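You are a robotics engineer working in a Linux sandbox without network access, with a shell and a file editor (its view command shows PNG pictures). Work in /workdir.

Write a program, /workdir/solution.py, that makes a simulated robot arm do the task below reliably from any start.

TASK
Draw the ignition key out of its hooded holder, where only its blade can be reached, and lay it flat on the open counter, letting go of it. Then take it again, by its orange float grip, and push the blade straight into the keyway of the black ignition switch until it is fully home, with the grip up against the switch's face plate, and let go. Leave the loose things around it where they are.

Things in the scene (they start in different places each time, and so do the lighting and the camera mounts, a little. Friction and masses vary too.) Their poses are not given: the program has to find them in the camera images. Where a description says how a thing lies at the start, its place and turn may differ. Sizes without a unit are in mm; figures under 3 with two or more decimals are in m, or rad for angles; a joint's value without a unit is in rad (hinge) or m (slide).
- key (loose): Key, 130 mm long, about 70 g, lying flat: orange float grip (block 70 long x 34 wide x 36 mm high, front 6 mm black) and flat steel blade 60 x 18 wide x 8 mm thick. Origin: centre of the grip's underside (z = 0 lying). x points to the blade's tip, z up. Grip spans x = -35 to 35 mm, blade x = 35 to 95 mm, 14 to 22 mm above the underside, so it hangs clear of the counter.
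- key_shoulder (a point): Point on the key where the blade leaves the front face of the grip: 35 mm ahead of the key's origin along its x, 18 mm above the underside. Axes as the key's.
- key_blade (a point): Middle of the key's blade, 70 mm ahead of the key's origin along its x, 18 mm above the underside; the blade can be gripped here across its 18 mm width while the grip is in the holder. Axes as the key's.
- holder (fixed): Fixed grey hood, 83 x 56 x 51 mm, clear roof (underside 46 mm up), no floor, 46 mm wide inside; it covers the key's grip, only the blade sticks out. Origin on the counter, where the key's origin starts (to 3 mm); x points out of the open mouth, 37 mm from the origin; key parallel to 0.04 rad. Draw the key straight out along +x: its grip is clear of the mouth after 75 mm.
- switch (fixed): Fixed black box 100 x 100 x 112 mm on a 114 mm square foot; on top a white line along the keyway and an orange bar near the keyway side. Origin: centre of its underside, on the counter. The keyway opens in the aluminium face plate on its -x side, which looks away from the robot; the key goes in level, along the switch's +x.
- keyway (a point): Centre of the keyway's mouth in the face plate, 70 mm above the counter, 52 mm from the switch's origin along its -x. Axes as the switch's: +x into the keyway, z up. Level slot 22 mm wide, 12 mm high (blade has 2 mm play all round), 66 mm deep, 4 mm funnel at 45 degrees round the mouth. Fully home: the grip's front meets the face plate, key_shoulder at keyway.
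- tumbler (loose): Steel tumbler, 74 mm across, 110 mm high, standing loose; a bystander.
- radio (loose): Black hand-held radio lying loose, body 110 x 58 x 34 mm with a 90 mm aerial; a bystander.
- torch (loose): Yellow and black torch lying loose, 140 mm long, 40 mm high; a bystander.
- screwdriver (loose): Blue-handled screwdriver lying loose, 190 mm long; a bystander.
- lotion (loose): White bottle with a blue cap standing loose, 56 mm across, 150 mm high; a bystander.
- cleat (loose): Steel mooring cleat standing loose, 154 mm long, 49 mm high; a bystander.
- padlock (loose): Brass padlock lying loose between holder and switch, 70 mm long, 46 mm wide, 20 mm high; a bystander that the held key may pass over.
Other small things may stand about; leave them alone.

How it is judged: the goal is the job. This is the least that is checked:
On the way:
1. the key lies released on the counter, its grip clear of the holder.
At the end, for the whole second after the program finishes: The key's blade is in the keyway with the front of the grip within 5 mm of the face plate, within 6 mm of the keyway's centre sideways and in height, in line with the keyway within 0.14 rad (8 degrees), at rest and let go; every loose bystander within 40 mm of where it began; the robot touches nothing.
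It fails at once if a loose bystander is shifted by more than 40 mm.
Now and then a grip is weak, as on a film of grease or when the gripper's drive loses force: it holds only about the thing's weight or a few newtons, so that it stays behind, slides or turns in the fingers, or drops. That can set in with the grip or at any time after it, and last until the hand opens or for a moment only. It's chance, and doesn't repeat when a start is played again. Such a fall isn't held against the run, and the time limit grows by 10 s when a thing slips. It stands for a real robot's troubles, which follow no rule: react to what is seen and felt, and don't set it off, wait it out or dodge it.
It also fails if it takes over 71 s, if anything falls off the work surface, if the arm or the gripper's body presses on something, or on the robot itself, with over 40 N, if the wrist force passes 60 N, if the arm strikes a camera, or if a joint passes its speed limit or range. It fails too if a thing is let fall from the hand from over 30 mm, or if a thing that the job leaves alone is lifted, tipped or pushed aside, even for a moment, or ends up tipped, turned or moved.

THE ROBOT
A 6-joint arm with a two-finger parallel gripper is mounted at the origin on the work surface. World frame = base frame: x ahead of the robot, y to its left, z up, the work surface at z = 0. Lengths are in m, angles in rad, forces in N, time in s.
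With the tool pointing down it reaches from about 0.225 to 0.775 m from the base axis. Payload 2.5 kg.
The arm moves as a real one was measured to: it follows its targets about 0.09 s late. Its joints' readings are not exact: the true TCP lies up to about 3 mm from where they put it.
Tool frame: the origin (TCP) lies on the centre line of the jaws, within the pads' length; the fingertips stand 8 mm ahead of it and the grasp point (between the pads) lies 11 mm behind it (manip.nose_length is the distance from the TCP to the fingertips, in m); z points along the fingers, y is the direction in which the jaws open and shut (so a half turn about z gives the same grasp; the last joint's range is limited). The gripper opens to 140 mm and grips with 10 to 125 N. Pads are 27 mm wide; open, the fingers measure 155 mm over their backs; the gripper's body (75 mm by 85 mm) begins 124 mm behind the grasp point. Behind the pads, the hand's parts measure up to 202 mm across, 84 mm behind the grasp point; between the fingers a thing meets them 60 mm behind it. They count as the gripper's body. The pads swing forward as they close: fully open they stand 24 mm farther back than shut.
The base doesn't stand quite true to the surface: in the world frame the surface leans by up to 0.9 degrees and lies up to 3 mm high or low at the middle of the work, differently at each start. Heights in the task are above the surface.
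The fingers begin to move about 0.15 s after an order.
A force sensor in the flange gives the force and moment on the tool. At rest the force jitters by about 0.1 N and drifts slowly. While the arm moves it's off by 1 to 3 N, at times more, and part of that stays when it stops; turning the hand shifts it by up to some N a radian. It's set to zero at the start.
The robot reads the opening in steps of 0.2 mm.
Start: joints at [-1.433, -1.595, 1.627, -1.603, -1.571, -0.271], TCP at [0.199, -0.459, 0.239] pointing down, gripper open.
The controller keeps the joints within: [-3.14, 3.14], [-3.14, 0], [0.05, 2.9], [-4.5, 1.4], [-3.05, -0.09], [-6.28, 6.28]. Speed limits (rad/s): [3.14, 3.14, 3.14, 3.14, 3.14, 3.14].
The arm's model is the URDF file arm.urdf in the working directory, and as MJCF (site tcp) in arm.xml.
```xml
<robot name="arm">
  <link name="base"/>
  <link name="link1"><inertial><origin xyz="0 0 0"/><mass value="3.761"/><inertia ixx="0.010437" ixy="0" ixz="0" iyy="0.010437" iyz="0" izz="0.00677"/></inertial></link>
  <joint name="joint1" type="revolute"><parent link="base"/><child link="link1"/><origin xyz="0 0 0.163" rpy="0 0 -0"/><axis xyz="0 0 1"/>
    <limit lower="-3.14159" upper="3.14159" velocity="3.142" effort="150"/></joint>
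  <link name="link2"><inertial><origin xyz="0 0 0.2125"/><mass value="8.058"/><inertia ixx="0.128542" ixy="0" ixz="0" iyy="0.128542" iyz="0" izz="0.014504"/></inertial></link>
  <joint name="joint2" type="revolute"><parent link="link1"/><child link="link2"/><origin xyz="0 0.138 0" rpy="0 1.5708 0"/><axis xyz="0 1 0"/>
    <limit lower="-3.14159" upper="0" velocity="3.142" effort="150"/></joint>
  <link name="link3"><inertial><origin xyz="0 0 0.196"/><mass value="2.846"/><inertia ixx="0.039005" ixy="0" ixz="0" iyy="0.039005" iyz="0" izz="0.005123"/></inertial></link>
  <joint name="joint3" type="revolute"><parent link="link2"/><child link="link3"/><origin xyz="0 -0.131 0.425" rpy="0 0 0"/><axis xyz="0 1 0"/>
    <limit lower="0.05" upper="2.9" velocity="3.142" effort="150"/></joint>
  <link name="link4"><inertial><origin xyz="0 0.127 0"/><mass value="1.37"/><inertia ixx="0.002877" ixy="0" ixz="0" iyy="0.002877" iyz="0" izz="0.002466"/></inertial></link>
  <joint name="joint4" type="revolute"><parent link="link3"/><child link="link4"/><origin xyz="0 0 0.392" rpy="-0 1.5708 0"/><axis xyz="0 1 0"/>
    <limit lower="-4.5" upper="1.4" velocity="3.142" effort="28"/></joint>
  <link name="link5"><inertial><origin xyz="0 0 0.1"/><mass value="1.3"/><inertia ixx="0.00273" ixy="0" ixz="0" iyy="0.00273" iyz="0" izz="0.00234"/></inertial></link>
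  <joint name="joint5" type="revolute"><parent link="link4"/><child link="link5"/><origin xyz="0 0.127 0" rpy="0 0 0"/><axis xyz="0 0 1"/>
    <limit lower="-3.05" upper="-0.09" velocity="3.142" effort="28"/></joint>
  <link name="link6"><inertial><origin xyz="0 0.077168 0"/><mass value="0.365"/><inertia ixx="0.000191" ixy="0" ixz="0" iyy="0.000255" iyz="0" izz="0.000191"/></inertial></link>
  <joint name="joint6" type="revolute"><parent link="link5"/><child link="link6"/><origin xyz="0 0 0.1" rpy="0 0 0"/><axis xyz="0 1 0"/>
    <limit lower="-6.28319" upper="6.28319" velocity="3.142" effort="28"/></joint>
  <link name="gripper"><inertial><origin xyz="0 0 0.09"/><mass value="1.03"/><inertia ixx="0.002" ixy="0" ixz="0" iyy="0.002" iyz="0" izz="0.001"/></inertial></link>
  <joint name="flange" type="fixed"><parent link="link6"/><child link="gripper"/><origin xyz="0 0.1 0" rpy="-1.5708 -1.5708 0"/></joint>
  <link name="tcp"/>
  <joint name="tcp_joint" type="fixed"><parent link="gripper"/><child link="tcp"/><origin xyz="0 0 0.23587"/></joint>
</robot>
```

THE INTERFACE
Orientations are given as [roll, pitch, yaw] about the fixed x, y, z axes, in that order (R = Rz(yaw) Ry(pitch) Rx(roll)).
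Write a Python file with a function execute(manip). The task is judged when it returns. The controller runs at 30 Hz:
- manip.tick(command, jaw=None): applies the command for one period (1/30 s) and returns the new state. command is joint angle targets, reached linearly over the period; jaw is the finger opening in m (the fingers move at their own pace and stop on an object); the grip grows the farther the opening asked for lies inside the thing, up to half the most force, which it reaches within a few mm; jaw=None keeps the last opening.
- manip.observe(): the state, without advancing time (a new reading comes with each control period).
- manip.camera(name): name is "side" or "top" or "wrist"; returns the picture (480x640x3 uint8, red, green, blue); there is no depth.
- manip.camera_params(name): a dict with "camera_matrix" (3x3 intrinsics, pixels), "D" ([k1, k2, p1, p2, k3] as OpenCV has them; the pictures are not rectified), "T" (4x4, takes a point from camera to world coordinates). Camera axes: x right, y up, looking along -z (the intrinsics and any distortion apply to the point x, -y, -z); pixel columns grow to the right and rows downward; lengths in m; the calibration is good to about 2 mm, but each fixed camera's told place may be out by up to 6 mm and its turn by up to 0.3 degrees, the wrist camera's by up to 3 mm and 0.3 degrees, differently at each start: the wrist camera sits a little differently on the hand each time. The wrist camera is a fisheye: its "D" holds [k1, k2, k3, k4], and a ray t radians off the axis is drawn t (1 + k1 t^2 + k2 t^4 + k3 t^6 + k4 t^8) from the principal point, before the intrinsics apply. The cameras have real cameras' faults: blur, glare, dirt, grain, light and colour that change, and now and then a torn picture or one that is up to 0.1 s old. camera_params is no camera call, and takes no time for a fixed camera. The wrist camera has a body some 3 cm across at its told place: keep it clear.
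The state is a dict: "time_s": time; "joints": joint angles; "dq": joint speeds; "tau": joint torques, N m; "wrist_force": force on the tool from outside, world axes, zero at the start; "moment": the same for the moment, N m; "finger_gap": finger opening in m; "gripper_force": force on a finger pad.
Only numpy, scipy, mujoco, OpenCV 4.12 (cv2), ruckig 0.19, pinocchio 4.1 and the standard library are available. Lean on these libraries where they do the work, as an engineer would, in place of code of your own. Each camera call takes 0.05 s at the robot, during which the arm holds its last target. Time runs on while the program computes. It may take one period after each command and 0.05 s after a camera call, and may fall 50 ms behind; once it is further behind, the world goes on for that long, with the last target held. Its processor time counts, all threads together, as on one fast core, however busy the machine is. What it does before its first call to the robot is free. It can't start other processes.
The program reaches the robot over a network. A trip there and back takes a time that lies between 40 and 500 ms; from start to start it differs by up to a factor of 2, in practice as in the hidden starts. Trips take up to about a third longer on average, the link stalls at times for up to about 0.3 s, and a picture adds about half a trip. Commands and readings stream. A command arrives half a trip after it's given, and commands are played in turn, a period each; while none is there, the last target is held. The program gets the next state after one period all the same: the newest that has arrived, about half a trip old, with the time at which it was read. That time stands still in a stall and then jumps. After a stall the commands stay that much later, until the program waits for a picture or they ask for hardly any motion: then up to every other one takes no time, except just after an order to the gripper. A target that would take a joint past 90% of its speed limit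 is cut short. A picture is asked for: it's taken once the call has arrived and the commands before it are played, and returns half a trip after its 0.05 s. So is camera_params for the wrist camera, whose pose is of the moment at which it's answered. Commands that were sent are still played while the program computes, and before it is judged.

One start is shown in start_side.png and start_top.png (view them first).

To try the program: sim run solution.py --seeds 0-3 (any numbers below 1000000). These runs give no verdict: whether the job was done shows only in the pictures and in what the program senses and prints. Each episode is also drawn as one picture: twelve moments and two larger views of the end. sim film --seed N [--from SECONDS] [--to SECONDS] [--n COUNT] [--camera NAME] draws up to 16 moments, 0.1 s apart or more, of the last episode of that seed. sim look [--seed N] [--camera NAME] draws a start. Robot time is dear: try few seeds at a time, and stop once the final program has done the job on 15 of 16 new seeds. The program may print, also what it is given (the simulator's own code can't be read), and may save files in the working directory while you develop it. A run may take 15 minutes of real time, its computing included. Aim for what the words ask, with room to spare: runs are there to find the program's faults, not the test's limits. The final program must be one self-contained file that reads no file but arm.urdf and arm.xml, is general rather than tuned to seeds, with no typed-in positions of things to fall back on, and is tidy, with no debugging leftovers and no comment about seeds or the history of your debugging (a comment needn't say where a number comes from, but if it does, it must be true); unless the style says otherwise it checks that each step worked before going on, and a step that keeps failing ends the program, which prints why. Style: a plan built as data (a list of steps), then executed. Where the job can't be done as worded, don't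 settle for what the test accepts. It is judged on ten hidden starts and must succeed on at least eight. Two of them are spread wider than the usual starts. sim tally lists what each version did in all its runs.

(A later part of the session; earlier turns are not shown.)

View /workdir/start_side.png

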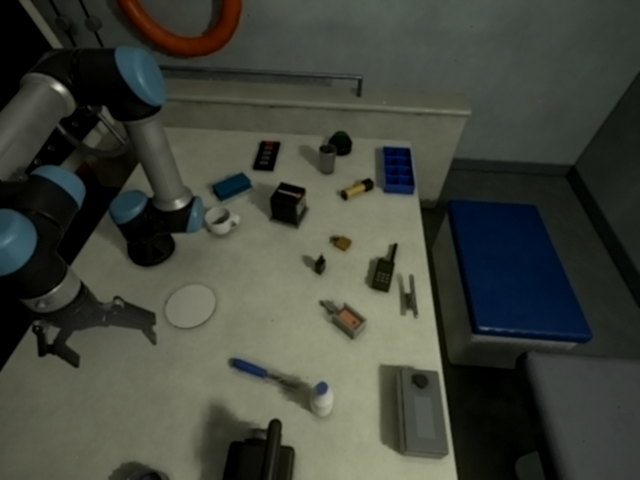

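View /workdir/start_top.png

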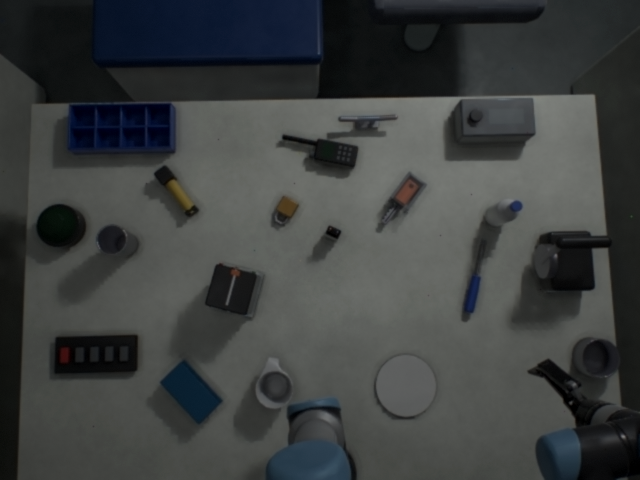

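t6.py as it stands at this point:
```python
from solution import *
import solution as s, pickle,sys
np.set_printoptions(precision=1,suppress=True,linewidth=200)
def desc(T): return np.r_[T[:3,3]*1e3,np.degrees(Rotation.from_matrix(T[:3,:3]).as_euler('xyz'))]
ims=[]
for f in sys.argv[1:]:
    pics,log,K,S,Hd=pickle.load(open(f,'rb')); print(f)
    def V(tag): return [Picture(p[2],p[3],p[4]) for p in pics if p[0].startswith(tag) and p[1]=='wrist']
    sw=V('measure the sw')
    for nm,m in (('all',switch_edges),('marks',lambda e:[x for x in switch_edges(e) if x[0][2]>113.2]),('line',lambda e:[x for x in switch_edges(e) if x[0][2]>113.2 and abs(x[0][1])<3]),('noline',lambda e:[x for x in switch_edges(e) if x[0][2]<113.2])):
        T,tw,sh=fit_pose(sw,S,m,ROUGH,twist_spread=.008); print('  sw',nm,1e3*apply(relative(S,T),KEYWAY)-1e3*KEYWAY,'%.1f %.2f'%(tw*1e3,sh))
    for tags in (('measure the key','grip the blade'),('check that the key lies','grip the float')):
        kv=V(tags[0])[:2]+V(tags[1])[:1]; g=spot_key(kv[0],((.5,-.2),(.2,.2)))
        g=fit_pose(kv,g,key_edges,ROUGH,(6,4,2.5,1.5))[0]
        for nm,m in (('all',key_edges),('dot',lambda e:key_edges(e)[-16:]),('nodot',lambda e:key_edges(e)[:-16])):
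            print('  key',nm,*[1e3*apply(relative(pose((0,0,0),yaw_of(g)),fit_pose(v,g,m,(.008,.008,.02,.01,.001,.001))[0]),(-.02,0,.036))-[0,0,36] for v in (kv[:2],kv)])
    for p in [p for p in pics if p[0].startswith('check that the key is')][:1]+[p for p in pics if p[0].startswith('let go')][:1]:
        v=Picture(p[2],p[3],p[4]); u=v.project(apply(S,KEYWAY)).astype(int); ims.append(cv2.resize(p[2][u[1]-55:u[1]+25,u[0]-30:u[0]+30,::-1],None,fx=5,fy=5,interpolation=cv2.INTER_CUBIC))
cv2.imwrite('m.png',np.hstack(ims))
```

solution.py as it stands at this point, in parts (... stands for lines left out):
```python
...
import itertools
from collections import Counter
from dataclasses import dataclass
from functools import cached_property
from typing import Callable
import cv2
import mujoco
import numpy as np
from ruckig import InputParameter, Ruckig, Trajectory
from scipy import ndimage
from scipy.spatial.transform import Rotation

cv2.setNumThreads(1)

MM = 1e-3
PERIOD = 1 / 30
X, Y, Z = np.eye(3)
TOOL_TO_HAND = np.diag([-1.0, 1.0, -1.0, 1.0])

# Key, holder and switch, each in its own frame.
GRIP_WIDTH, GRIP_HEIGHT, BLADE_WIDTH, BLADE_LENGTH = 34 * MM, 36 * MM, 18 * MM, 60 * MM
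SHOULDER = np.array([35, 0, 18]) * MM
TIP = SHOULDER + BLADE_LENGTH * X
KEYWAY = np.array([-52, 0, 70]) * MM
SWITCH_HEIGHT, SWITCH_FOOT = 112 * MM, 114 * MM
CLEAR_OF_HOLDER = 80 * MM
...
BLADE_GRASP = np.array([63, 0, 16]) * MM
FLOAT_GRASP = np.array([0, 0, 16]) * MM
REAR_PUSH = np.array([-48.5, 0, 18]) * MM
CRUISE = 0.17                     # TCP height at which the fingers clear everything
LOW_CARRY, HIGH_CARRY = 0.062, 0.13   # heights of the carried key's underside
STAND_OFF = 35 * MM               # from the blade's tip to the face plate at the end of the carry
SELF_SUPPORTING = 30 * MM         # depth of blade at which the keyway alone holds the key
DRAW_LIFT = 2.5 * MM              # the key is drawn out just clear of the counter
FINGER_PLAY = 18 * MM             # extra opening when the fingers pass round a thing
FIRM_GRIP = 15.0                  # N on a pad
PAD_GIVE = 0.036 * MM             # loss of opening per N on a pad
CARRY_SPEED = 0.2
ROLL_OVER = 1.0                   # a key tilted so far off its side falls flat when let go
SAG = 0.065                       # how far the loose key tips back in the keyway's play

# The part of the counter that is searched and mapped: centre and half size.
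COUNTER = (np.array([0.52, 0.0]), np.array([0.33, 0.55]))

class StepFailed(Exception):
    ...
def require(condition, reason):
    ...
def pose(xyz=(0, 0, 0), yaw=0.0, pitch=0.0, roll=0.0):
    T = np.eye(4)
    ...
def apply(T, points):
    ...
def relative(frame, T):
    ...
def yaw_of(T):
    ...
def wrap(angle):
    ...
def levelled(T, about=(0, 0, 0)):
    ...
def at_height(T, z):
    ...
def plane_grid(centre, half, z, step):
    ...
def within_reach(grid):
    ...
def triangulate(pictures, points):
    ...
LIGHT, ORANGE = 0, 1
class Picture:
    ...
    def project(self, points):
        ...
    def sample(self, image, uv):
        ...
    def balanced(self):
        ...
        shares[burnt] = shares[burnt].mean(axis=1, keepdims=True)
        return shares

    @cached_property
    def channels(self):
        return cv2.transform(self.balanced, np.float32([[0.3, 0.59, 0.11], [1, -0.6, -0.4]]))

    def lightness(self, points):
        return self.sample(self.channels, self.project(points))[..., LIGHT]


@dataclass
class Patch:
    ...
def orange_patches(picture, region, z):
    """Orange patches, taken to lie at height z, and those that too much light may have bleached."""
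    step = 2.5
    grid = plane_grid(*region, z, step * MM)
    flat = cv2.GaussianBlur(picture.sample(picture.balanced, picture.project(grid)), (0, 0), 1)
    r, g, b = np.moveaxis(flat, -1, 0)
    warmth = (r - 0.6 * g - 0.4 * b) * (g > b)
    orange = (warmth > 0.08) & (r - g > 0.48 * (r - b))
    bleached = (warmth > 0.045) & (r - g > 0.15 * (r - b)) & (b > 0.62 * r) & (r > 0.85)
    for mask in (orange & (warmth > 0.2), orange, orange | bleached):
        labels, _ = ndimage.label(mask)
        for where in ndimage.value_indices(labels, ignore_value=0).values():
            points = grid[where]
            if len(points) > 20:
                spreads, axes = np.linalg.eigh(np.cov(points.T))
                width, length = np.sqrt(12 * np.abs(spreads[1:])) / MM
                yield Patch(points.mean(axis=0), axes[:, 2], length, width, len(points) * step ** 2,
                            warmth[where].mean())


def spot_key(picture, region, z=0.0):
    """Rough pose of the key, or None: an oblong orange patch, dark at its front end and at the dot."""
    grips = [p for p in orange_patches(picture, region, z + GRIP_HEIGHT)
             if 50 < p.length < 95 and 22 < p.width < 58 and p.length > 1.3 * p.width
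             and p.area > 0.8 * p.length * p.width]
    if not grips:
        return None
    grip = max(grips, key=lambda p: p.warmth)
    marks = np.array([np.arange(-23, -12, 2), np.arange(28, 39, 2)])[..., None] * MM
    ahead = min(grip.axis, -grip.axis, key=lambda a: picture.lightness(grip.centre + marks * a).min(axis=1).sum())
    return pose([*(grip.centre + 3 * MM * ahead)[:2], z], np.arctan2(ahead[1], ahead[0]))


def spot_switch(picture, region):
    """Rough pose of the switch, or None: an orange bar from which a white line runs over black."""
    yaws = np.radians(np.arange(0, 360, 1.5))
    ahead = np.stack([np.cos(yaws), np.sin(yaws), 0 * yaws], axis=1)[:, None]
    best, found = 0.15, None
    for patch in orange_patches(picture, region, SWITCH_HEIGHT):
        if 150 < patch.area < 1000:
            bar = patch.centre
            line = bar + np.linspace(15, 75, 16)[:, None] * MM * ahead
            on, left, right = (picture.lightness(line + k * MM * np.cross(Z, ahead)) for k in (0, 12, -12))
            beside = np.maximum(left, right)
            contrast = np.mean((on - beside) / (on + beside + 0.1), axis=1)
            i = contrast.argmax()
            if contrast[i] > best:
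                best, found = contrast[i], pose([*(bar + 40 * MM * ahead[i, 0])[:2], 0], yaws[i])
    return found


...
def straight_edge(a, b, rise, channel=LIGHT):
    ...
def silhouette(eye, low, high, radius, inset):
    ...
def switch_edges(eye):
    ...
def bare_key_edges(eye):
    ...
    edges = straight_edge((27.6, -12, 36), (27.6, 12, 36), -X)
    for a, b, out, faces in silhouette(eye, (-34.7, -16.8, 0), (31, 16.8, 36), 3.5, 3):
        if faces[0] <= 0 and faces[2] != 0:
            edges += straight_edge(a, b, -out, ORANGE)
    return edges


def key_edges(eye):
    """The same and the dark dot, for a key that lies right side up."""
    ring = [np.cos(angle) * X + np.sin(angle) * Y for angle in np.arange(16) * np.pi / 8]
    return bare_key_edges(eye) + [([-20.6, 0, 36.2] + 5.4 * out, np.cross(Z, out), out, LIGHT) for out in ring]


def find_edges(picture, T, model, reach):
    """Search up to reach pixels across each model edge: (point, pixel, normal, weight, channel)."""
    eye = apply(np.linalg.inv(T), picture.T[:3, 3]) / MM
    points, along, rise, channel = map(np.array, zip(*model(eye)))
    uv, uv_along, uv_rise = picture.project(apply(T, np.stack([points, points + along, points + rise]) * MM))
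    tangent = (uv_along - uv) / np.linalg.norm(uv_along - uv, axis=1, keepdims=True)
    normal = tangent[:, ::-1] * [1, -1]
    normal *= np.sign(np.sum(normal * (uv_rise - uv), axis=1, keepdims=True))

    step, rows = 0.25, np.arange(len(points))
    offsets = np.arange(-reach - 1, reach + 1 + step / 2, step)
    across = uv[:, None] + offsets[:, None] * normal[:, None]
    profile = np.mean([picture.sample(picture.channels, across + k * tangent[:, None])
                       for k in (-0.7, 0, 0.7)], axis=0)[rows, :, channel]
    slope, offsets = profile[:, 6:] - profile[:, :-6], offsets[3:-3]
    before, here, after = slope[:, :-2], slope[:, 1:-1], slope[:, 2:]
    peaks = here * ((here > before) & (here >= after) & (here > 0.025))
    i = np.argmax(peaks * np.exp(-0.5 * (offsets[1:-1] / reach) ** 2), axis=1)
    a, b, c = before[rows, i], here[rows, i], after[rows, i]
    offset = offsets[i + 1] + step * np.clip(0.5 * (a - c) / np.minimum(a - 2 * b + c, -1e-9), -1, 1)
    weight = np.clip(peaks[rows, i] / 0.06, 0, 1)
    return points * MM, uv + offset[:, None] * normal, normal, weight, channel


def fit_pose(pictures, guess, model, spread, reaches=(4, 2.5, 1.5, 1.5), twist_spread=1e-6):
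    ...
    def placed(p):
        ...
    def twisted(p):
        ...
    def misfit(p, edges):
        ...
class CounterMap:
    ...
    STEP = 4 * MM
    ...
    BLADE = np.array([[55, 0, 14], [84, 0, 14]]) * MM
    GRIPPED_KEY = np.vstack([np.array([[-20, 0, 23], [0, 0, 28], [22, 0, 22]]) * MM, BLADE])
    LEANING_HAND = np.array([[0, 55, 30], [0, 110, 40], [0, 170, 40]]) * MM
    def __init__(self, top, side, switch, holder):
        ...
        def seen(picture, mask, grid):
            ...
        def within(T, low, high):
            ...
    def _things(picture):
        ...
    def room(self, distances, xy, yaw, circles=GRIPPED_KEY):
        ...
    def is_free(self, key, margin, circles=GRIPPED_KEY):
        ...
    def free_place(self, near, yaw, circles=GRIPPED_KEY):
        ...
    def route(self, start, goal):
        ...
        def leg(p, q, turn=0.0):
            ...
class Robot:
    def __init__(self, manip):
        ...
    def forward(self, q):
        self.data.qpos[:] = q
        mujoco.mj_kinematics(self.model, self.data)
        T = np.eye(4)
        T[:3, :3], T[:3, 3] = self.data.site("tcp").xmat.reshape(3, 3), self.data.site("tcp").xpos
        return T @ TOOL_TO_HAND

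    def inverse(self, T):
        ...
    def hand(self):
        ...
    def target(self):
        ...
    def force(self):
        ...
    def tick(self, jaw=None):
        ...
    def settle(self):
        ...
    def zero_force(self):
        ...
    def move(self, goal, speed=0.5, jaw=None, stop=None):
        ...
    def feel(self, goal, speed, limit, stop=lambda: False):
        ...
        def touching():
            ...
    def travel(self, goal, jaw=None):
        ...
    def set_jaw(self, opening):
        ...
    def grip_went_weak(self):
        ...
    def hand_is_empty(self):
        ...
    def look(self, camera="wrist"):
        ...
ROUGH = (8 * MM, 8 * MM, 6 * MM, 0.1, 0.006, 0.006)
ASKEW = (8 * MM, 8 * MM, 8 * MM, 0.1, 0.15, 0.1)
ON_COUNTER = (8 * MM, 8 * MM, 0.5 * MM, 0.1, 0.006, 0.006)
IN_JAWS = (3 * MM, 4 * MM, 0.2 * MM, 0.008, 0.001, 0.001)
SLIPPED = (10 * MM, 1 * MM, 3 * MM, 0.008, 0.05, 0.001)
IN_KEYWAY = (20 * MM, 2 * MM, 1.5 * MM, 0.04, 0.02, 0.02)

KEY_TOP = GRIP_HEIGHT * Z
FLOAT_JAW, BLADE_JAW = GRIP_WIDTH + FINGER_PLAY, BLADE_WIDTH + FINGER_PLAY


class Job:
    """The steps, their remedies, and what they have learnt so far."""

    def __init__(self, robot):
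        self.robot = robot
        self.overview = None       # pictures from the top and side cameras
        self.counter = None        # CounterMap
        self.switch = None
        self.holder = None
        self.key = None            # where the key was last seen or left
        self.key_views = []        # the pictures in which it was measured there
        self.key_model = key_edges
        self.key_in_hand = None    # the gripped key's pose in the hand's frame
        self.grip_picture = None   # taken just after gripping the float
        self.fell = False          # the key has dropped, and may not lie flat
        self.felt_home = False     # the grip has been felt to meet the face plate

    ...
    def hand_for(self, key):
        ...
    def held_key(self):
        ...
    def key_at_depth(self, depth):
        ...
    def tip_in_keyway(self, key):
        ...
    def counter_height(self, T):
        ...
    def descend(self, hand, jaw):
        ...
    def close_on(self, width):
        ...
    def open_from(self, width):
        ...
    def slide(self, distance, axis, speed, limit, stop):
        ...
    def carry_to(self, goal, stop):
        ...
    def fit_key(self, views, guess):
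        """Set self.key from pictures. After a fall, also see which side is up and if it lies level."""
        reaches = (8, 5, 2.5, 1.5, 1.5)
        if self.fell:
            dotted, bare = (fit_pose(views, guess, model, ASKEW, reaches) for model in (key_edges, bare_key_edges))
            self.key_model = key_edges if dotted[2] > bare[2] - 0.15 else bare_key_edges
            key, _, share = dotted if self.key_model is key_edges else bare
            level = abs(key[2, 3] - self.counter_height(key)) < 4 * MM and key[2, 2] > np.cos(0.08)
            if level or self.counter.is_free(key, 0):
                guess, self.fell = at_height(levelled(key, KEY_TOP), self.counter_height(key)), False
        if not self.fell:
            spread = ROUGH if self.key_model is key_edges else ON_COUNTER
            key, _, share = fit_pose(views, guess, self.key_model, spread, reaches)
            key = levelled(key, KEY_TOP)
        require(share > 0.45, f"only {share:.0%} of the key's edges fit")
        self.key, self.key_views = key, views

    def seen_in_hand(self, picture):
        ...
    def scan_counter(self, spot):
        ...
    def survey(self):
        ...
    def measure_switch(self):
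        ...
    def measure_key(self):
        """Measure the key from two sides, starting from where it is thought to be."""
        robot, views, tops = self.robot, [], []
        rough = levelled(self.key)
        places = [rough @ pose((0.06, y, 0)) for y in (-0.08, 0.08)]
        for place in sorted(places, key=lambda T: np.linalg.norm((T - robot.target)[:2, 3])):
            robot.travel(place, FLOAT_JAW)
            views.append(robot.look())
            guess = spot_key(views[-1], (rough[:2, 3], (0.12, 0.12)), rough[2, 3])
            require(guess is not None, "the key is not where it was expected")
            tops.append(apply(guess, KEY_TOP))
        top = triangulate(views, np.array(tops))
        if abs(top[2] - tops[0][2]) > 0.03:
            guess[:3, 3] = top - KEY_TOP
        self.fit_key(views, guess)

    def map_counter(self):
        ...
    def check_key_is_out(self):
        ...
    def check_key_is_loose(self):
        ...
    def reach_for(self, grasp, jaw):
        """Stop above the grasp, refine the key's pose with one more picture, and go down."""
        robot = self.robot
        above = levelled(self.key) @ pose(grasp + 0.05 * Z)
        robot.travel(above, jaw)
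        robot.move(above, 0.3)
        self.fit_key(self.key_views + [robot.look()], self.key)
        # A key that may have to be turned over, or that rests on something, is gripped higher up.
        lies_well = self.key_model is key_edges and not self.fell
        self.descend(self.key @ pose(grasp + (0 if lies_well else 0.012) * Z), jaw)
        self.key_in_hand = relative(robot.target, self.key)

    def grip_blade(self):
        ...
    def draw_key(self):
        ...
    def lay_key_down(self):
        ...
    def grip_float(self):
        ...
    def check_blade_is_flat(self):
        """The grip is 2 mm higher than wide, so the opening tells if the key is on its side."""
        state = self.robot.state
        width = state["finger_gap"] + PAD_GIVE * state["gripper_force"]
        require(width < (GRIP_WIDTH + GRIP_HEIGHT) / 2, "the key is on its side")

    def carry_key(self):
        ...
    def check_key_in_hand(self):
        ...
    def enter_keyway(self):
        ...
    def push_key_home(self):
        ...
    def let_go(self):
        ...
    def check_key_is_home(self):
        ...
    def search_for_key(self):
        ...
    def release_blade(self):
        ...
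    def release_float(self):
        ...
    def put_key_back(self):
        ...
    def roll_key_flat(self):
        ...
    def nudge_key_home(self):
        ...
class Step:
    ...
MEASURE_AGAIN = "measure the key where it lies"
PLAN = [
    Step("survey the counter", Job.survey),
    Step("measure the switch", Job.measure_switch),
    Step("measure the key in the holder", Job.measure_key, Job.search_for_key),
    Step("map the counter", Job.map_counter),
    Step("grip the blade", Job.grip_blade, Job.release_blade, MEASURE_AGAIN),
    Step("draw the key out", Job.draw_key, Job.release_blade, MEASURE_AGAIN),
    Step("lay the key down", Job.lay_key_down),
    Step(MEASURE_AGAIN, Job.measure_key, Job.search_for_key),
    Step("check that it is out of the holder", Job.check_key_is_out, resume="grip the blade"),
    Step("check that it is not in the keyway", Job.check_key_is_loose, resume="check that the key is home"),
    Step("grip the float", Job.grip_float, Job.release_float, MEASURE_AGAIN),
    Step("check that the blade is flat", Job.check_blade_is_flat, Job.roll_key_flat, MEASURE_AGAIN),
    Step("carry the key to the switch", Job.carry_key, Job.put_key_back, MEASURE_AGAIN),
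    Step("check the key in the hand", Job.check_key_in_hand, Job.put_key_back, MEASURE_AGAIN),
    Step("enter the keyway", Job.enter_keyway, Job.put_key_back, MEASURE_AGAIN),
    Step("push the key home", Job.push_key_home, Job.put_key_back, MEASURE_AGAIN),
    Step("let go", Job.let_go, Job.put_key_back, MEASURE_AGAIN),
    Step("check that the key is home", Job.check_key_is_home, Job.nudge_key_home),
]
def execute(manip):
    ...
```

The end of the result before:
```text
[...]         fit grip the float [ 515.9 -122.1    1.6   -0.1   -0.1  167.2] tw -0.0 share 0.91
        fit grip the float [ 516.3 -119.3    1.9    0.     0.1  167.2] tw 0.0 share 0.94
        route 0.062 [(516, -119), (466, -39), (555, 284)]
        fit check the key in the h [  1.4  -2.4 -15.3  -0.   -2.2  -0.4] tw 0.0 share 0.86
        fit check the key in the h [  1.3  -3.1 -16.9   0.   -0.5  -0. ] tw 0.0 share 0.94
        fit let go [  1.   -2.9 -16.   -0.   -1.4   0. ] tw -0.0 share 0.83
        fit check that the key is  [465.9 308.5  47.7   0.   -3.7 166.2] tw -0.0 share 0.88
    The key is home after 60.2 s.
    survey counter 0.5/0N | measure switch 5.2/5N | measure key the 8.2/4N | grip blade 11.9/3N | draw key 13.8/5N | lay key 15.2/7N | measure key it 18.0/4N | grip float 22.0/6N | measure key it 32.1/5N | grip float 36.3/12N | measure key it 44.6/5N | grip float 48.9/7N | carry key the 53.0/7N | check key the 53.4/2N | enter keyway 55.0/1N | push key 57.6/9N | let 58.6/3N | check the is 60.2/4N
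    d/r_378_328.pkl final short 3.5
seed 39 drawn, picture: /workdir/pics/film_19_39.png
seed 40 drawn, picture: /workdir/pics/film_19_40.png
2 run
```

```bash
cd /workdir; cat > t13.py <<'E'
from solution import *
import pickle
rows=[]
for f in ('d/r_448_248.pkl','d/r_378_328.pkl'):
    pics,log,K,S,Hd=pickle.load(open(f,'rb'))
    for i in range(1,len(log)):
        if log[i-1][0]=='grip the float' and log[i][0]!='grip the float': s=log[i-1][2]; print(f,s['time_s'],s['finger_gap'],s['gripper_force'])
    P=[p for p in pics if p[0] in('grip the float','measure the key where it lies')]
    ims=[cv2.resize(p[2][180:300,260:360,::-1],None,fx=2.5,fy=2.5,interpolation=cv2.INTER_CUBIC) for p in P]; ims+=[0*ims[0]]*(16-len(ims))
    rows+=[np.hstack(ims[:8]),np.hstack(ims[8:16])]
cv2.imwrite('m.png',np.vstack(rows))
E
python3 t13.py; sim film --seed 40 --from 37 --to 42.5 --n 12 --camera side
```

View /workdir/m.png

```text
d/r_448_248.pkl 22.3917 0.030940000000000002 60.86447276537001
d/r_448_248.pkl 36.6917 0.03264 61.352303181483876
d/r_448_248.pkl 60.0667 0.032810000000000006 63.56591687374667
d/r_378_328.pkl 21.8 0.030940000000000002 62.32395887374878
d/r_378_328.pkl 36.1417 0.032810000000000006 63.377816677093506
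d/r_378_328.pkl 48.7583 0.03179 63.052096366882324
picture: /workdir/pics/part_1_40.png
```

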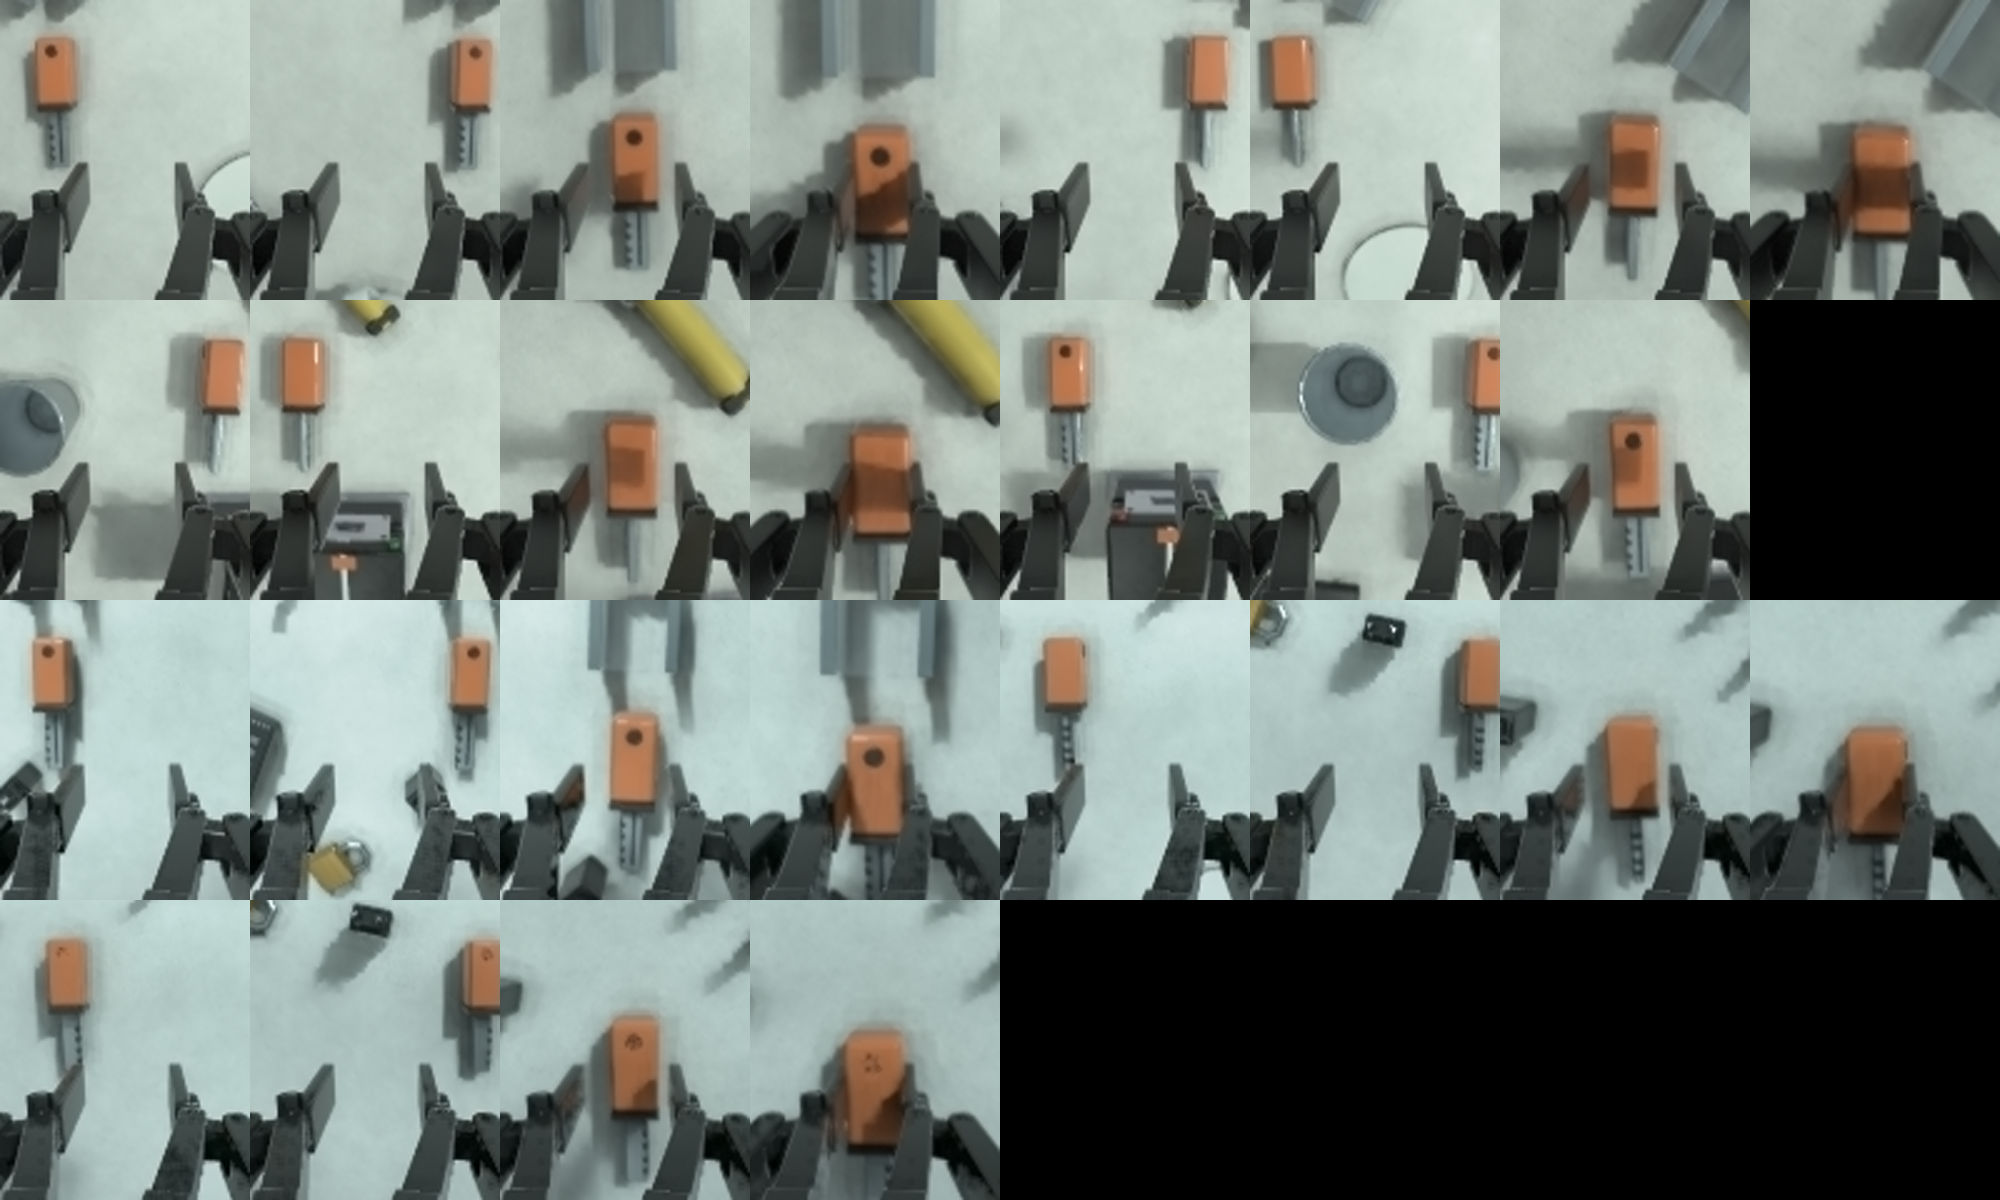

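```bash
cd /workdir; cat > ed7.py <<'E'
exec(open('edlib.py').read())
rep('''PAD_GIVE = 0.036 * MM             # loss of opening per N on a pad
''','''HIGH_GRASP = 12 * MM              # how much higher a fallen key is gripped
PAD_GIVE, PAD_GIVE_HIGH = 0.037 * MM, 0.051 * MM   # loss of opening per N on a pad, for either grasp
''')
rep('''        lies_well = self.key_model is key_edges and not self.fell
        self.descend(self.key @ pose(grasp + (0 if lies_well else 0.012) * Z), jaw)
''','''        self.gripped_high = self.fell or self.key_model is bare_key_edges
        self.descend(self.key @ pose(grasp + self.gripped_high * HIGH_GRASP * Z), jaw)
''')
rep('''        self.felt_home = False ''','''        self.gripped_high = False
        self.felt_home = False ''')
rep('''        state = self.robot.state
        width = state["finger_gap"] + PAD_GIVE * state["gripper_force"]''','''        state, give = self.robot.state, PAD_GIVE_HIGH if self.gripped_high else PAD_GIVE
        width = state["finger_gap"] + give * state["gripper_force"]''')
done()
E
python3 ed7.py; sed -i 's/^VERB=1/VERB=0/' dbg.py
i=41; for e in "('draw',0.7,.0179)" "('carry',1.6,.0339)" "('enter',1.0,.0339)" "('push',0.8,.037)" "('enter',0.2,.037)"; do (cat solution.py dbg.py; echo "EMU=[$e]"; cat drop.py) > dev$i.py; sim run dev$i.py --seeds $i; i=$((i+1)); done
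```

```text
seed 41: ran (15.51 s, 0.06 s of it while the program computed)
  peaks (forces smoothed over 0.04 s; joint_speed as a share of its limit): {'wrist_N': 4.52, 'joint_speed': 0.47}
  printed:
        EMU ('draw', 0.7, 0.0179) 11.925 [ 553.3 -220.7   28.4   -0.    -0.   170.2]
    12.2 s, draw the key out: the grip on the blade went weak
    Giving up on 'draw the key out': the fingers did not open
    survey counter 0.6/0N | measure switch 5.2/5N | measure key the 7.6/6N | grip blade 11.2/6N | draw key 12.2/5N
    d/r_510_88.pkl final short -76.5
seed 41 drawn, picture: /workdir/pics/film_20_41.png
1 run
seed 42: ran (53.44 s, 0.47 s of it while the program computed)
  peaks (forces smoothed over 0.04 s; joint_speed as a share of its limit): {'wrist_N': 12.77, 'joint_speed': 0.53}
  printed:
    10.1 s, grip the blade: only 44% of the key's edges fit
    12.9 s, check that it is out of the holder: the key is drawn out by only -2 mm
        route 0.062 [(506, -143), (456, -23), (696, 216), (656, 270)]
        EMU ('carry', 1.6, 0.0339) 29.0833 [ 489.7 -105.3   83.3   -0.    -0.   158.4]
    29.5 s, carry the key to the switch: the grip went weak on the way
        route 0.062 [(470, -58), (660, 181), (656, 270)]
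    The key is home after 52.1 s.
    survey counter 0.6/0N | measure switch 5.3/5N | measure key the 8.2/7N | grip blade 10.1/3N | measure key it 12.9/4N | grip blade 16.8/6N | draw key 18.8/5N | lay key 20.3/12N | measure key it 23.4/4N | grip float 27.5/29N | carry key the 29.5/7N | measure key it 35.2/4N | grip float 39.4/6N | carry key the 43.3/9N | check key the 43.9/2N | enter keyway 46.6/6N | push key 49.6/12N | let 50.7/3N | check the is 52.1/3N
    d/r_480_224.pkl final short 2.3
seed 42 drawn, picture: /workdir/pics/film_21_42.png
1 run
seed 43: ran (68.08 s, 0.68 s of it while the program computed)
  peaks (forces smoothed over 0.04 s; joint_speed as a share of its limit): {'wrist_N': 9.87, 'joint_speed': 0.74}
  printed:
    23.4 s, grip the float: the grip went weak
    30.9 s, grip the float: the grip went weak
        route 0.062 [(528, -210), (471, -130), (551, 269), (521, 300)]
        EMU ('enter', 1.0, 0.0339) 45.7917 [ 488.1  293.1   69.6    0.    -0.  -166.7]
    46.1 s, enter the keyway: the grip went weak at the keyway
        route 0.062 [(521, 300), (521, 300)]
    The key is home after 66.7 s.
    survey counter 0.6/0N | measure switch 5.4/6N | measure key the 8.5/5N | grip blade 12.5/4N | draw key 14.4/4N | lay key 15.8/10N | measure key it 18.9/4N | grip float 23.4/5N | measure key it 26.7/4N | grip float 30.9/6N | measure key it 34.2/4N | grip float 38.2/25N | carry key the 44.3/5N | check key the 44.8/1N | enter keyway 46.1/1N | measure key it 52.2/4N | grip float 56.5/19N | carry key the 58.1/7N | check key the 58.6/2N | enter keyway 61.2/6N | push key 64.1/10N | let 65.2/3N | check the is 66.7/4N
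    d/r_343_259.pkl final short 2.7
seed 43 drawn, picture: /workdir/pics/film_22_43.png
1 run
seed 44: ran (63.82 s, 0.28 s of it while the program computed)
  peaks (forces smoothed over 0.04 s; joint_speed as a share of its limit): {'wrist_N': 11.51, 'joint_speed': 0.51}
  printed:
    8.4 s, measure the key in the holder: only 42% of the key's edges fit
        route 0.062 [(541, -298), (451, 21), (651, 61), (642, 145)]
        EMU ('push', 0.8, 0.037) 35.2417 [579.8 146.9  68.6  -0.    0.1 176.7]
    39.2 s, check that the key is home: the key stands 27 mm short of home
    45.1 s, check that the key is home: the key stands 22 mm short of home
    51.2 s, check that the key is home: the key stands 14 mm short of home
    57.4 s, check that the key is home: the key stands 6 mm short of home
    Giving up on 'check that the key is home': it failed 4 times, last because the key stands 6 mm short of home
    survey counter 0.6/0N | measure switch 5.5/5N | measure key the 8.4/5N | measure key the 11.6/4N | grip blade 15.3/5N | draw key 17.2/4N | lay key 18.6/7N | measure key it 21.7/4N | grip float 25.9/30N | carry key the 31.3/7N | check key the 31.8/1N | enter keyway 34.4/5N | push key 36.4/8N | let 37.5/6N | check the is 39.2/7N | check the is 45.1/4N | check the is 51.2/3N | check the is 57.4/4N
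    d/r_460_155.pkl final short 6.4
seed 44 drawn, picture: /workdir/pics/film_23_44.png
1 run
seed 45: ran (59.43 s, 0.43 s of it while the program computed)
  peaks (forces smoothed over 0.04 s; joint_speed as a share of its limit): {'wrist_N': 42.88, 'joint_speed': 0.59}
  printed:
    13.3 s, draw the key out: the grip on the blade went weak
    17.8 s, check that it is out of the holder: the key is drawn out by only 45 mm
        route 0.062 [(496, -108), (446, 51), (646, 211), (599, 297)]
        EMU ('enter', 0.2, 0.037) 37.2667 [ 576.5  292.9   70.6    0.    -0.  -168.6]
    37.5 s, enter the keyway: the grip went weak at the keyway
        route 0.062 [(599, 297), (599, 367)]
        route 0.13 [(560, 359), (599, 297)]
    The key is home after 58.0 s.
    survey counter 0.7/0N | measure switch 5.5/7N | measure key the 8.1/5N | grip blade 12.1/6N | draw key 13.3/4N | measure key it 17.8/5N | grip blade 21.6/6N | draw key 23.0/5N | lay key 24.5/11N | measure key it 27.4/4N | grip float 31.5/5N | carry key the 36.6/7N | check key the 37.1/1N | enter keyway 37.5/1N | measure key it 44.2/4N | grip float 48.0/5N | carry key the 50.6/6N | check key the 51.0/1N | enter keyway 52.6/1N | push key 55.5/11N | let 56.5/3N | check the is 58.0/3N
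    d/r_420_261.pkl final short 2.9
seed 45 drawn, picture: /workdir/pics/film_24_45.png
1 run
```

```bash
cd /workdir; cat > t14.py <<'E'
from solution import *
import pickle,glob
np.set_printoptions(precision=1,suppress=True,linewidth=200)
class M:
    def observe(s): return {'joints':np.zeros(6),'finger_gap':0}
    def camera_params(s,n): return {'T':np.eye(4)}
a=Robot(M())
pics,log,K,S,Hd=pickle.load(open('d/r_420_261.pkl','rb'))
L=[l for l in log if 37.1<l[2]['time_s']<41.5]
for t,q,s in L[::3]: print('%.2f'%s['time_s'],1e3*relative(S,a.forward(q))[:3,3],1e3*relative(S,a.forward(s['joints']))[:3,3],S[:3,:3].T@(s['wrist_force']-L[0][2]['wrist_force']),'%.1f %.1f'%(1e3*s['finger_gap'],s['gripper_force']))
rows=[]
for f in ('d/r_480_224.pkl','d/r_460_155.pkl'):
    pics,log,K,S,Hd=pickle.load(open(f,'rb')); ims=[]
    for p in pics[5:10]:
        v=Picture(p[2],p[3],p[4]); u=v.project(apply(Hd,KEY_TOP)).astype(int); z=6
        im=cv2.resize(p[2][u[1]-32:u[1]+32,u[0]-28:u[0]+28,::-1],None,fx=z,fy=z,interpolation=cv2.INTER_CUBIC)
        P,px,n,w,ch=find_edges(v,Hd,key_edges,2.5)
        for a_,b,ww in zip(v.project(apply(Hd,P)),px,w):
            f_=lambda q:tuple(((q-u+[28,32]+.5)*z).astype(int).tolist())
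            cv2.circle(im,f_(a_),1,(255,0,0),-1)
            if ww>.3: cv2.circle(im,f_(b),1,(0,255,0),-1)
        ims.append(im)
    rows.append(np.hstack(ims))
cv2.imwrite('m.png',np.vstack(rows))
E
python3 t14.py
```

View /workdir/m.png

```text
37.12 [-158.8    0.    68. ] [-159.5    0.    67.9] [0. 0. 0.] 31.8 62.4
37.23 [-155.8    0.    68. ] [-159.3    0.    67.9] [-0.3  0.  -0.2] 31.8 62.4
37.33 [-152.9    0.    68. ] [-157.1    0.    67.9] [ 0.1 -0.1 -1.1] 31.8 62.4
37.42 [-152.4    0.    68. ] [-154.8    0.    67.9] [-0.6 -0.  -0.4] 31.8 62.4
37.52 [-151.4    0.    68. ] [-152.8    0.    68. ] [0.2 0.1 0.2] 36.5 0.0
37.62 [-153.9    0.    68. ] [-152.    0.   68.] [ 0.1 -0.6 -0. ] 37.1 0.1
37.70 [-163.3    0.    68. ] [-151.7    0.    68. ] [ 0.6  0.2 -0. ] 37.1 0.0
37.81 [-173.3    0.    68. ] [-155.9   -0.    68. ] [-1.1  0.4  0.7] 37.1 0.0
37.92 [-181.5    0.    68. ] [-163.1   -0.    68. ] [ 0.8 -0.4  0.4] 37.1 0.0
38.02 [-182.5    0.    68. ] [-172.6   -0.    68.1] [ 0.2 -0.1  0.5] 37.1 0.0
38.12 [-182.5    0.    70.4] [-179.9    0.1   68.1] [3.1 1.  6.6] 30.6 55.2
38.23 [-182.5    0.    76.9] [-182.4    0.    68.3] [2.4 0.1 4.2] 30.3 59.8
38.33 [-182.5    0.    78. ] [-182.3    0.    70.3] [ 0.3  0.  -0.9] 30.3 59.6
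38.42 [-183.    -2.4   78. ] [-182.5    0.    75.9] [-0.   0.6  0. ] 30.3 59.6
38.52 [-185.6  -15.3   78. ] [-182.6   -0.1   77.9] [ 0.1  0.5 -0.4] 30.3 59.6
38.62 [-189.5  -34.6   78. ] [-183.1   -2.8   78. ] [0.  1.3 0.1] 30.3 59.6
38.73 [-193.4  -53.9   78. ] [-185.6  -14.6   78. ] [-0.8  0.7 -0. ] 30.3 59.6
38.83 [-195.9  -66.4   78. ] [-189.3  -33.1   78. ] [-1.   1.5  0.2] 30.3 59.6
38.92 [-196.4  -68.6   78. ] [-193.1  -52.1   78. ] [-0.5 -1.7  0.6] 30.3 59.6
39.02 [-196.4  -68.6   78. ] [-195.5  -64.9   78. ] [ 0.4 -2.   0.3] 30.3 59.6
39.12 [-196.4  -68.6   78. ] [-196.2  -68.4   77.8] [ 0.1 -0.2 -0.2] 30.3 59.6
39.23 [-196.4  -68.6   78. ] [-196.3  -68.6   77.9] [0.1 0.4 0.1] 32.6 21.1
39.32 [-196.4  -68.6   75.8] [-196.3  -68.6   77.9] [ 0.1  0.4 -0.2] 32.6 20.8
39.42 [-196.4  -68.6   69.8] [-196.4  -68.6   77.6] [0.2 0.4 0.4] 32.6 20.8
39.52 [-196.4  -68.6   63.8] [-196.5  -68.6   74.1] [1.1 0.2 0.4] 32.6 20.8
39.62 [-196.4  -68.6   57.8] [-196.4  -68.6   68.2] [-0.  -0.1  0.9] 32.6 20.8
39.67 [-196.4  -68.6   51.8] [-196.4  -68.6   65.2] [-0.1  0.7  1.8] 32.6 20.9
39.67 [-196.4  -68.6   47.8] [-196.4  -68.6   65.2] [-0.1  0.7  1.8] 32.6 20.9
39.92 [-196.4  -68.6   43.8] [-196.4  -68.6   55.8] [0.1 0.  2.5] 32.6 20.8
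40.02 [-196.4  -68.6   37.8] [-196.6  -68.6   52.4] [-1.  -0.2  2.1] 32.6 20.8
40.12 [-196.4  -68.6   31.8] [-196.5  -68.6   47.7] [0.  0.2 2.9] 32.6 20.8
40.22 [-196.4  -68.6   27.8] [-196.7  -68.6   43. ] [-0.8 -1.   5.2] 32.6 21.0
40.31 [-196.4  -68.6   24.1] [-196.8  -68.6   37.8] [-0.1  0.5  4.5] 32.6 21.1
40.42 [-196.4  -68.6   23.9] [-196.8  -68.5   30.7] [-0.9  0.3  4.5] 32.6 21.2
40.52 [-196.5  -68.6   24.6] [-197.9  -68.6   28.3] [ 9.2  4.  45.5] 32.8 24.6
40.62 [-197.1  -68.6   28.6] [-198.3  -68.7   28.1] [ 8.5  3.7 40.4] 32.8 24.1
40.71 [-197.1  -68.6   29. ] [-197.9  -68.6   28.6] [ 3.8  1.8 17.2] 32.6 22.4
40.83 [-197.1  -68.6   29. ] [-197.2  -68.6   29.1] [ 0.6  0.2 -0. ] 32.6 21.0
40.92 [-197.1  -68.6   29. ] [-197.2  -68.5   29.1] [ 0.3  0.2 -0.3] 32.6 21.0
41.02 [-197.1  -68.6   29. ] [-197.1  -68.5   29. ] [ 0.1  0.2 -0.1] 32.6 21.0
41.12 [-197.1  -68.6   29. ] [-197.1  -68.5   29. ] [0.4 0.3 0.1] 32.6 21.0
41.23 [-197.1  -68.6   29. ] [-197.1  -68.5   29. ] [0.  0.9 0.5] 44.7 0.0
41.33 [-197.1  -68.6   29.8] [-197.1  -68.5   29. ] [0.2 0.2 0.5] 47.9 0.0
41.42 [-197.1  -68.6   40.5] [-197.1  -68.6   29.1] [ 0.3  0.2 -0.1] 47.9 0.0
```

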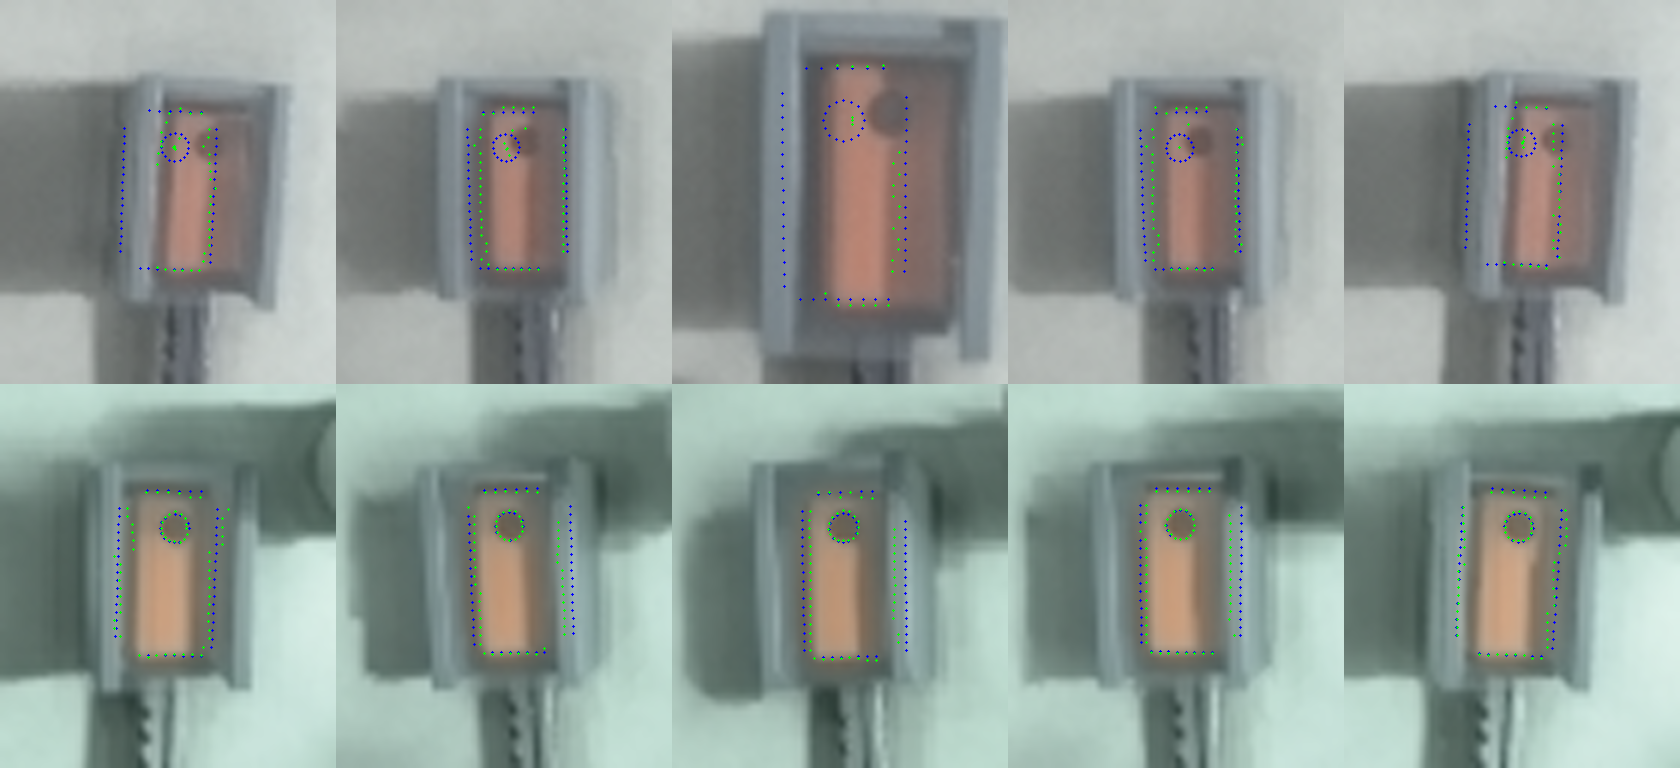

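```bash
cd /workdir; cp solution.py v1.py; cat > ed8.py <<'E'
exec(open('edlib.py').read())
between('''        return cv2.transform(self.balanced''','''    def lightness''','''        """Lightness, and orangeness in a form that a shadow hardly changes."""
        light, warmth = cv2.split(cv2.transform(self.balanced, np.float32([[0.3, 0.59, 0.11], [1, -0.6, -0.4]])))
        return cv2.merge([light, 0.5 * np.tanh(2.5 * warmth / (light + 0.15))])

''')
rep("    for mask in (orange & (warmth > 0.2), orange, orange | bleached):","    for mask in (orange, orange | bleached, orange & (warmth > 0.2)):")
rep('''len(points) * step ** 2,
                            warmth[where].mean())''','''len(points) * step ** 2,
                            warmth[where].max())''')
between('''    marks = np.array([np.arange(-23''','def spot_switch','''    ends = [pose(grip.centre - KEY_TOP, np.arctan2(a[1], a[0])) @ pose(3 * MM * X) for a in (grip.axis, -grip.axis)]
    contrast, key = max((centre_on_dot(picture, key) for key in ends), key=lambda found: found[0])
    if contrast > 1.1:
        return key
    front = KEY_TOP + np.arange(25, 37, 2)[None, :, None] * MM * X
    return min(ends, key=lambda key: picture.lightness(apply(key, front)).min())


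def centre_on_dot(picture, key):
    """The contrast of the darkest round spot near the key's dot, and the key shifted onto it."""
    shifts = plane_grid((0, 0), (9 * MM, 13 * MM), 0, 1 * MM).reshape(-1, 1, 3)
    inside, around = (picture.lightness(apply(key, DOT + shifts + r * MM * RING)) for r in (2.5, 9))
    contrast = (np.sort(around, axis=1)[:, 1] + 0.05) / (inside.mean(axis=1) + 0.05)
    return contrast.max(), key @ pose(shifts[contrast.argmax(), 0])


''')
rep('''KEY_TOP = GRIP_HEIGHT * Z
''','')
rep('''KEYWAY = ''','''KEY_TOP = GRIP_HEIGHT * Z
DOT = np.array([-20.6, 0, 36.2]) * MM
KEYWAY = ''')
rep('''TOOL_TO_HAND''' + ''' = ''','''RING = np.array([np.cos(angle) * X + np.sin(angle) * Y for angle in np.arange(16) * np.pi / 8])
TOOL_TO_HAND = ''')
between('def key_edges(eye)','def find_edges','''def key_edges(eye):
    """The same with the dark dot and the blade's groove, for a key that lies right side up."""
    edges = bare_key_edges(eye) + [(DOT / MM + 5.4 * out, np.cross(Z, out), out, LIGHT) for out in RING]
    for s in (-1, 1):
        edges += straight_edge((52, GY + GW * s, 22), (84, GY + GW * s, 22), s * Y)
    return edges
GY,GW=3.5,1.8

''')
rep("reaches = (8, 5, 2.5, 1.5, 1.5)\n        if self.fell:","reaches = (3, 2, 1.5, 1.5)\n        if self.fell:")
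rep("fit_pose(views, guess, model, ASKEW, reaches)","fit_pose(views, guess, model, ASKEW, (6, *reaches))")
between("            tops.append(apply(guess, KEY_TOP))","        self.fit_key(views, guess)\n\n    def map","""            dots.append(apply(guess, DOT))
        guess[:3, 3] += triangulate(views, np.array(dots)) - dots[-1]
""")
rep("robot, views, tops = self.robot, [], []","robot, views, dots = self.robot, [], []")
done()
E
python3 ed8.py; cat > t15.py <<'E'
from solution import *
import solution as s, pickle,glob,sys
np.set_printoptions(precision=1,suppress=True,linewidth=200)
def desc(T): return np.r_[T[:3,3]*1e3,np.degrees(yaw_of(T))]
G=[]
for f in sorted(glob.glob('d/r_*')):
    pics,log,K,S,Hd=pickle.load(open(f,'rb'))
    if Hd is None: continue
    out=f[2:-4]
    for tag,nxt in (('measure the key in','grip the blade'),(('measure the key wh','check that the key lies'),'grip the float')):
        I=[i for i,p in enumerate(pics) if p[0]==nxt]
        if not I: continue
        V=[Picture(*p[2:5]) for p in pics[I[0]-2:I[0]+1]]
        c=(pics[I[0]][5][:2,3],(.12,.12)); g=[spot_key(v,c) for v in V[:2]]
        if any(x is None for x in g): out+=' NONE'; continue
        con=[centre_on_dot(v,k)[0] for v,k in zip(V,g)]
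        dots=np.array([apply(k,DOT) for k in g]); k=g[1].copy(); k[:3,3]+=triangulate(V[:2],dots)-dots[1]
        k2,_,s2=fit_pose(V[:2],k,key_edges,ROUGH,(3,2,1.5,1.5)); k3,_,s3=fit_pose(V,k2,key_edges,ROUGH,(3,2,1.5,1.5))
        out+=' | con %.2f %.2f g %s k2 %s %.2f z3 %.1f %.2f'%(*con,desc(relative(k3,k)),desc(relative(k3,k2)),s2,k3[2,3]*1e3,s3)
        if nxt=='grip the blade': kb=k3
        else: out+=' dyaw %.1f dy %.1f'%(np.degrees(yaw_of(relative(kb,k3))),1e3*relative(kb,k3)[1,3])
        y=np.arange(-12,12,.25); P=np.stack(np.broadcast_arrays(np.arange(52,84,2.)[:,None],y[None],22.),-1)*MM
        if nxt=='grip the float': G.append(V[2].lightness(apply(k3,P)).mean(0))
    print(out)
print([y[40:80][g[40:80].argmin()] for g in G]); m=np.median(G,0); print(np.c_[y,100*m][::4].T)
E
python3 t15.py
```

```text
Traceback (most recent call last):
  File "/workdir/ed8.py", line 30, in <module>
    rep('''KEYWAY = ''','''KEY_TOP = GRIP_HEIGHT * Z
    ~~~^^^^^^^^^^^^^^^^^^^^^^^^^^^^^^^^^^^^^^^^^^^^^
  File "<string>", line 4, in rep
AssertionError: (2, 'KEYWAY = ')
Traceback (most recent call last):
  File "/workdir/t15.py", line 16, in <module>
    con=[centre_on_dot(v,k)[0] for v,k in zip(V,g)]
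         ^^^^^^^^^^^^^
NameError: name 'centre_on_dot' is not defined
```

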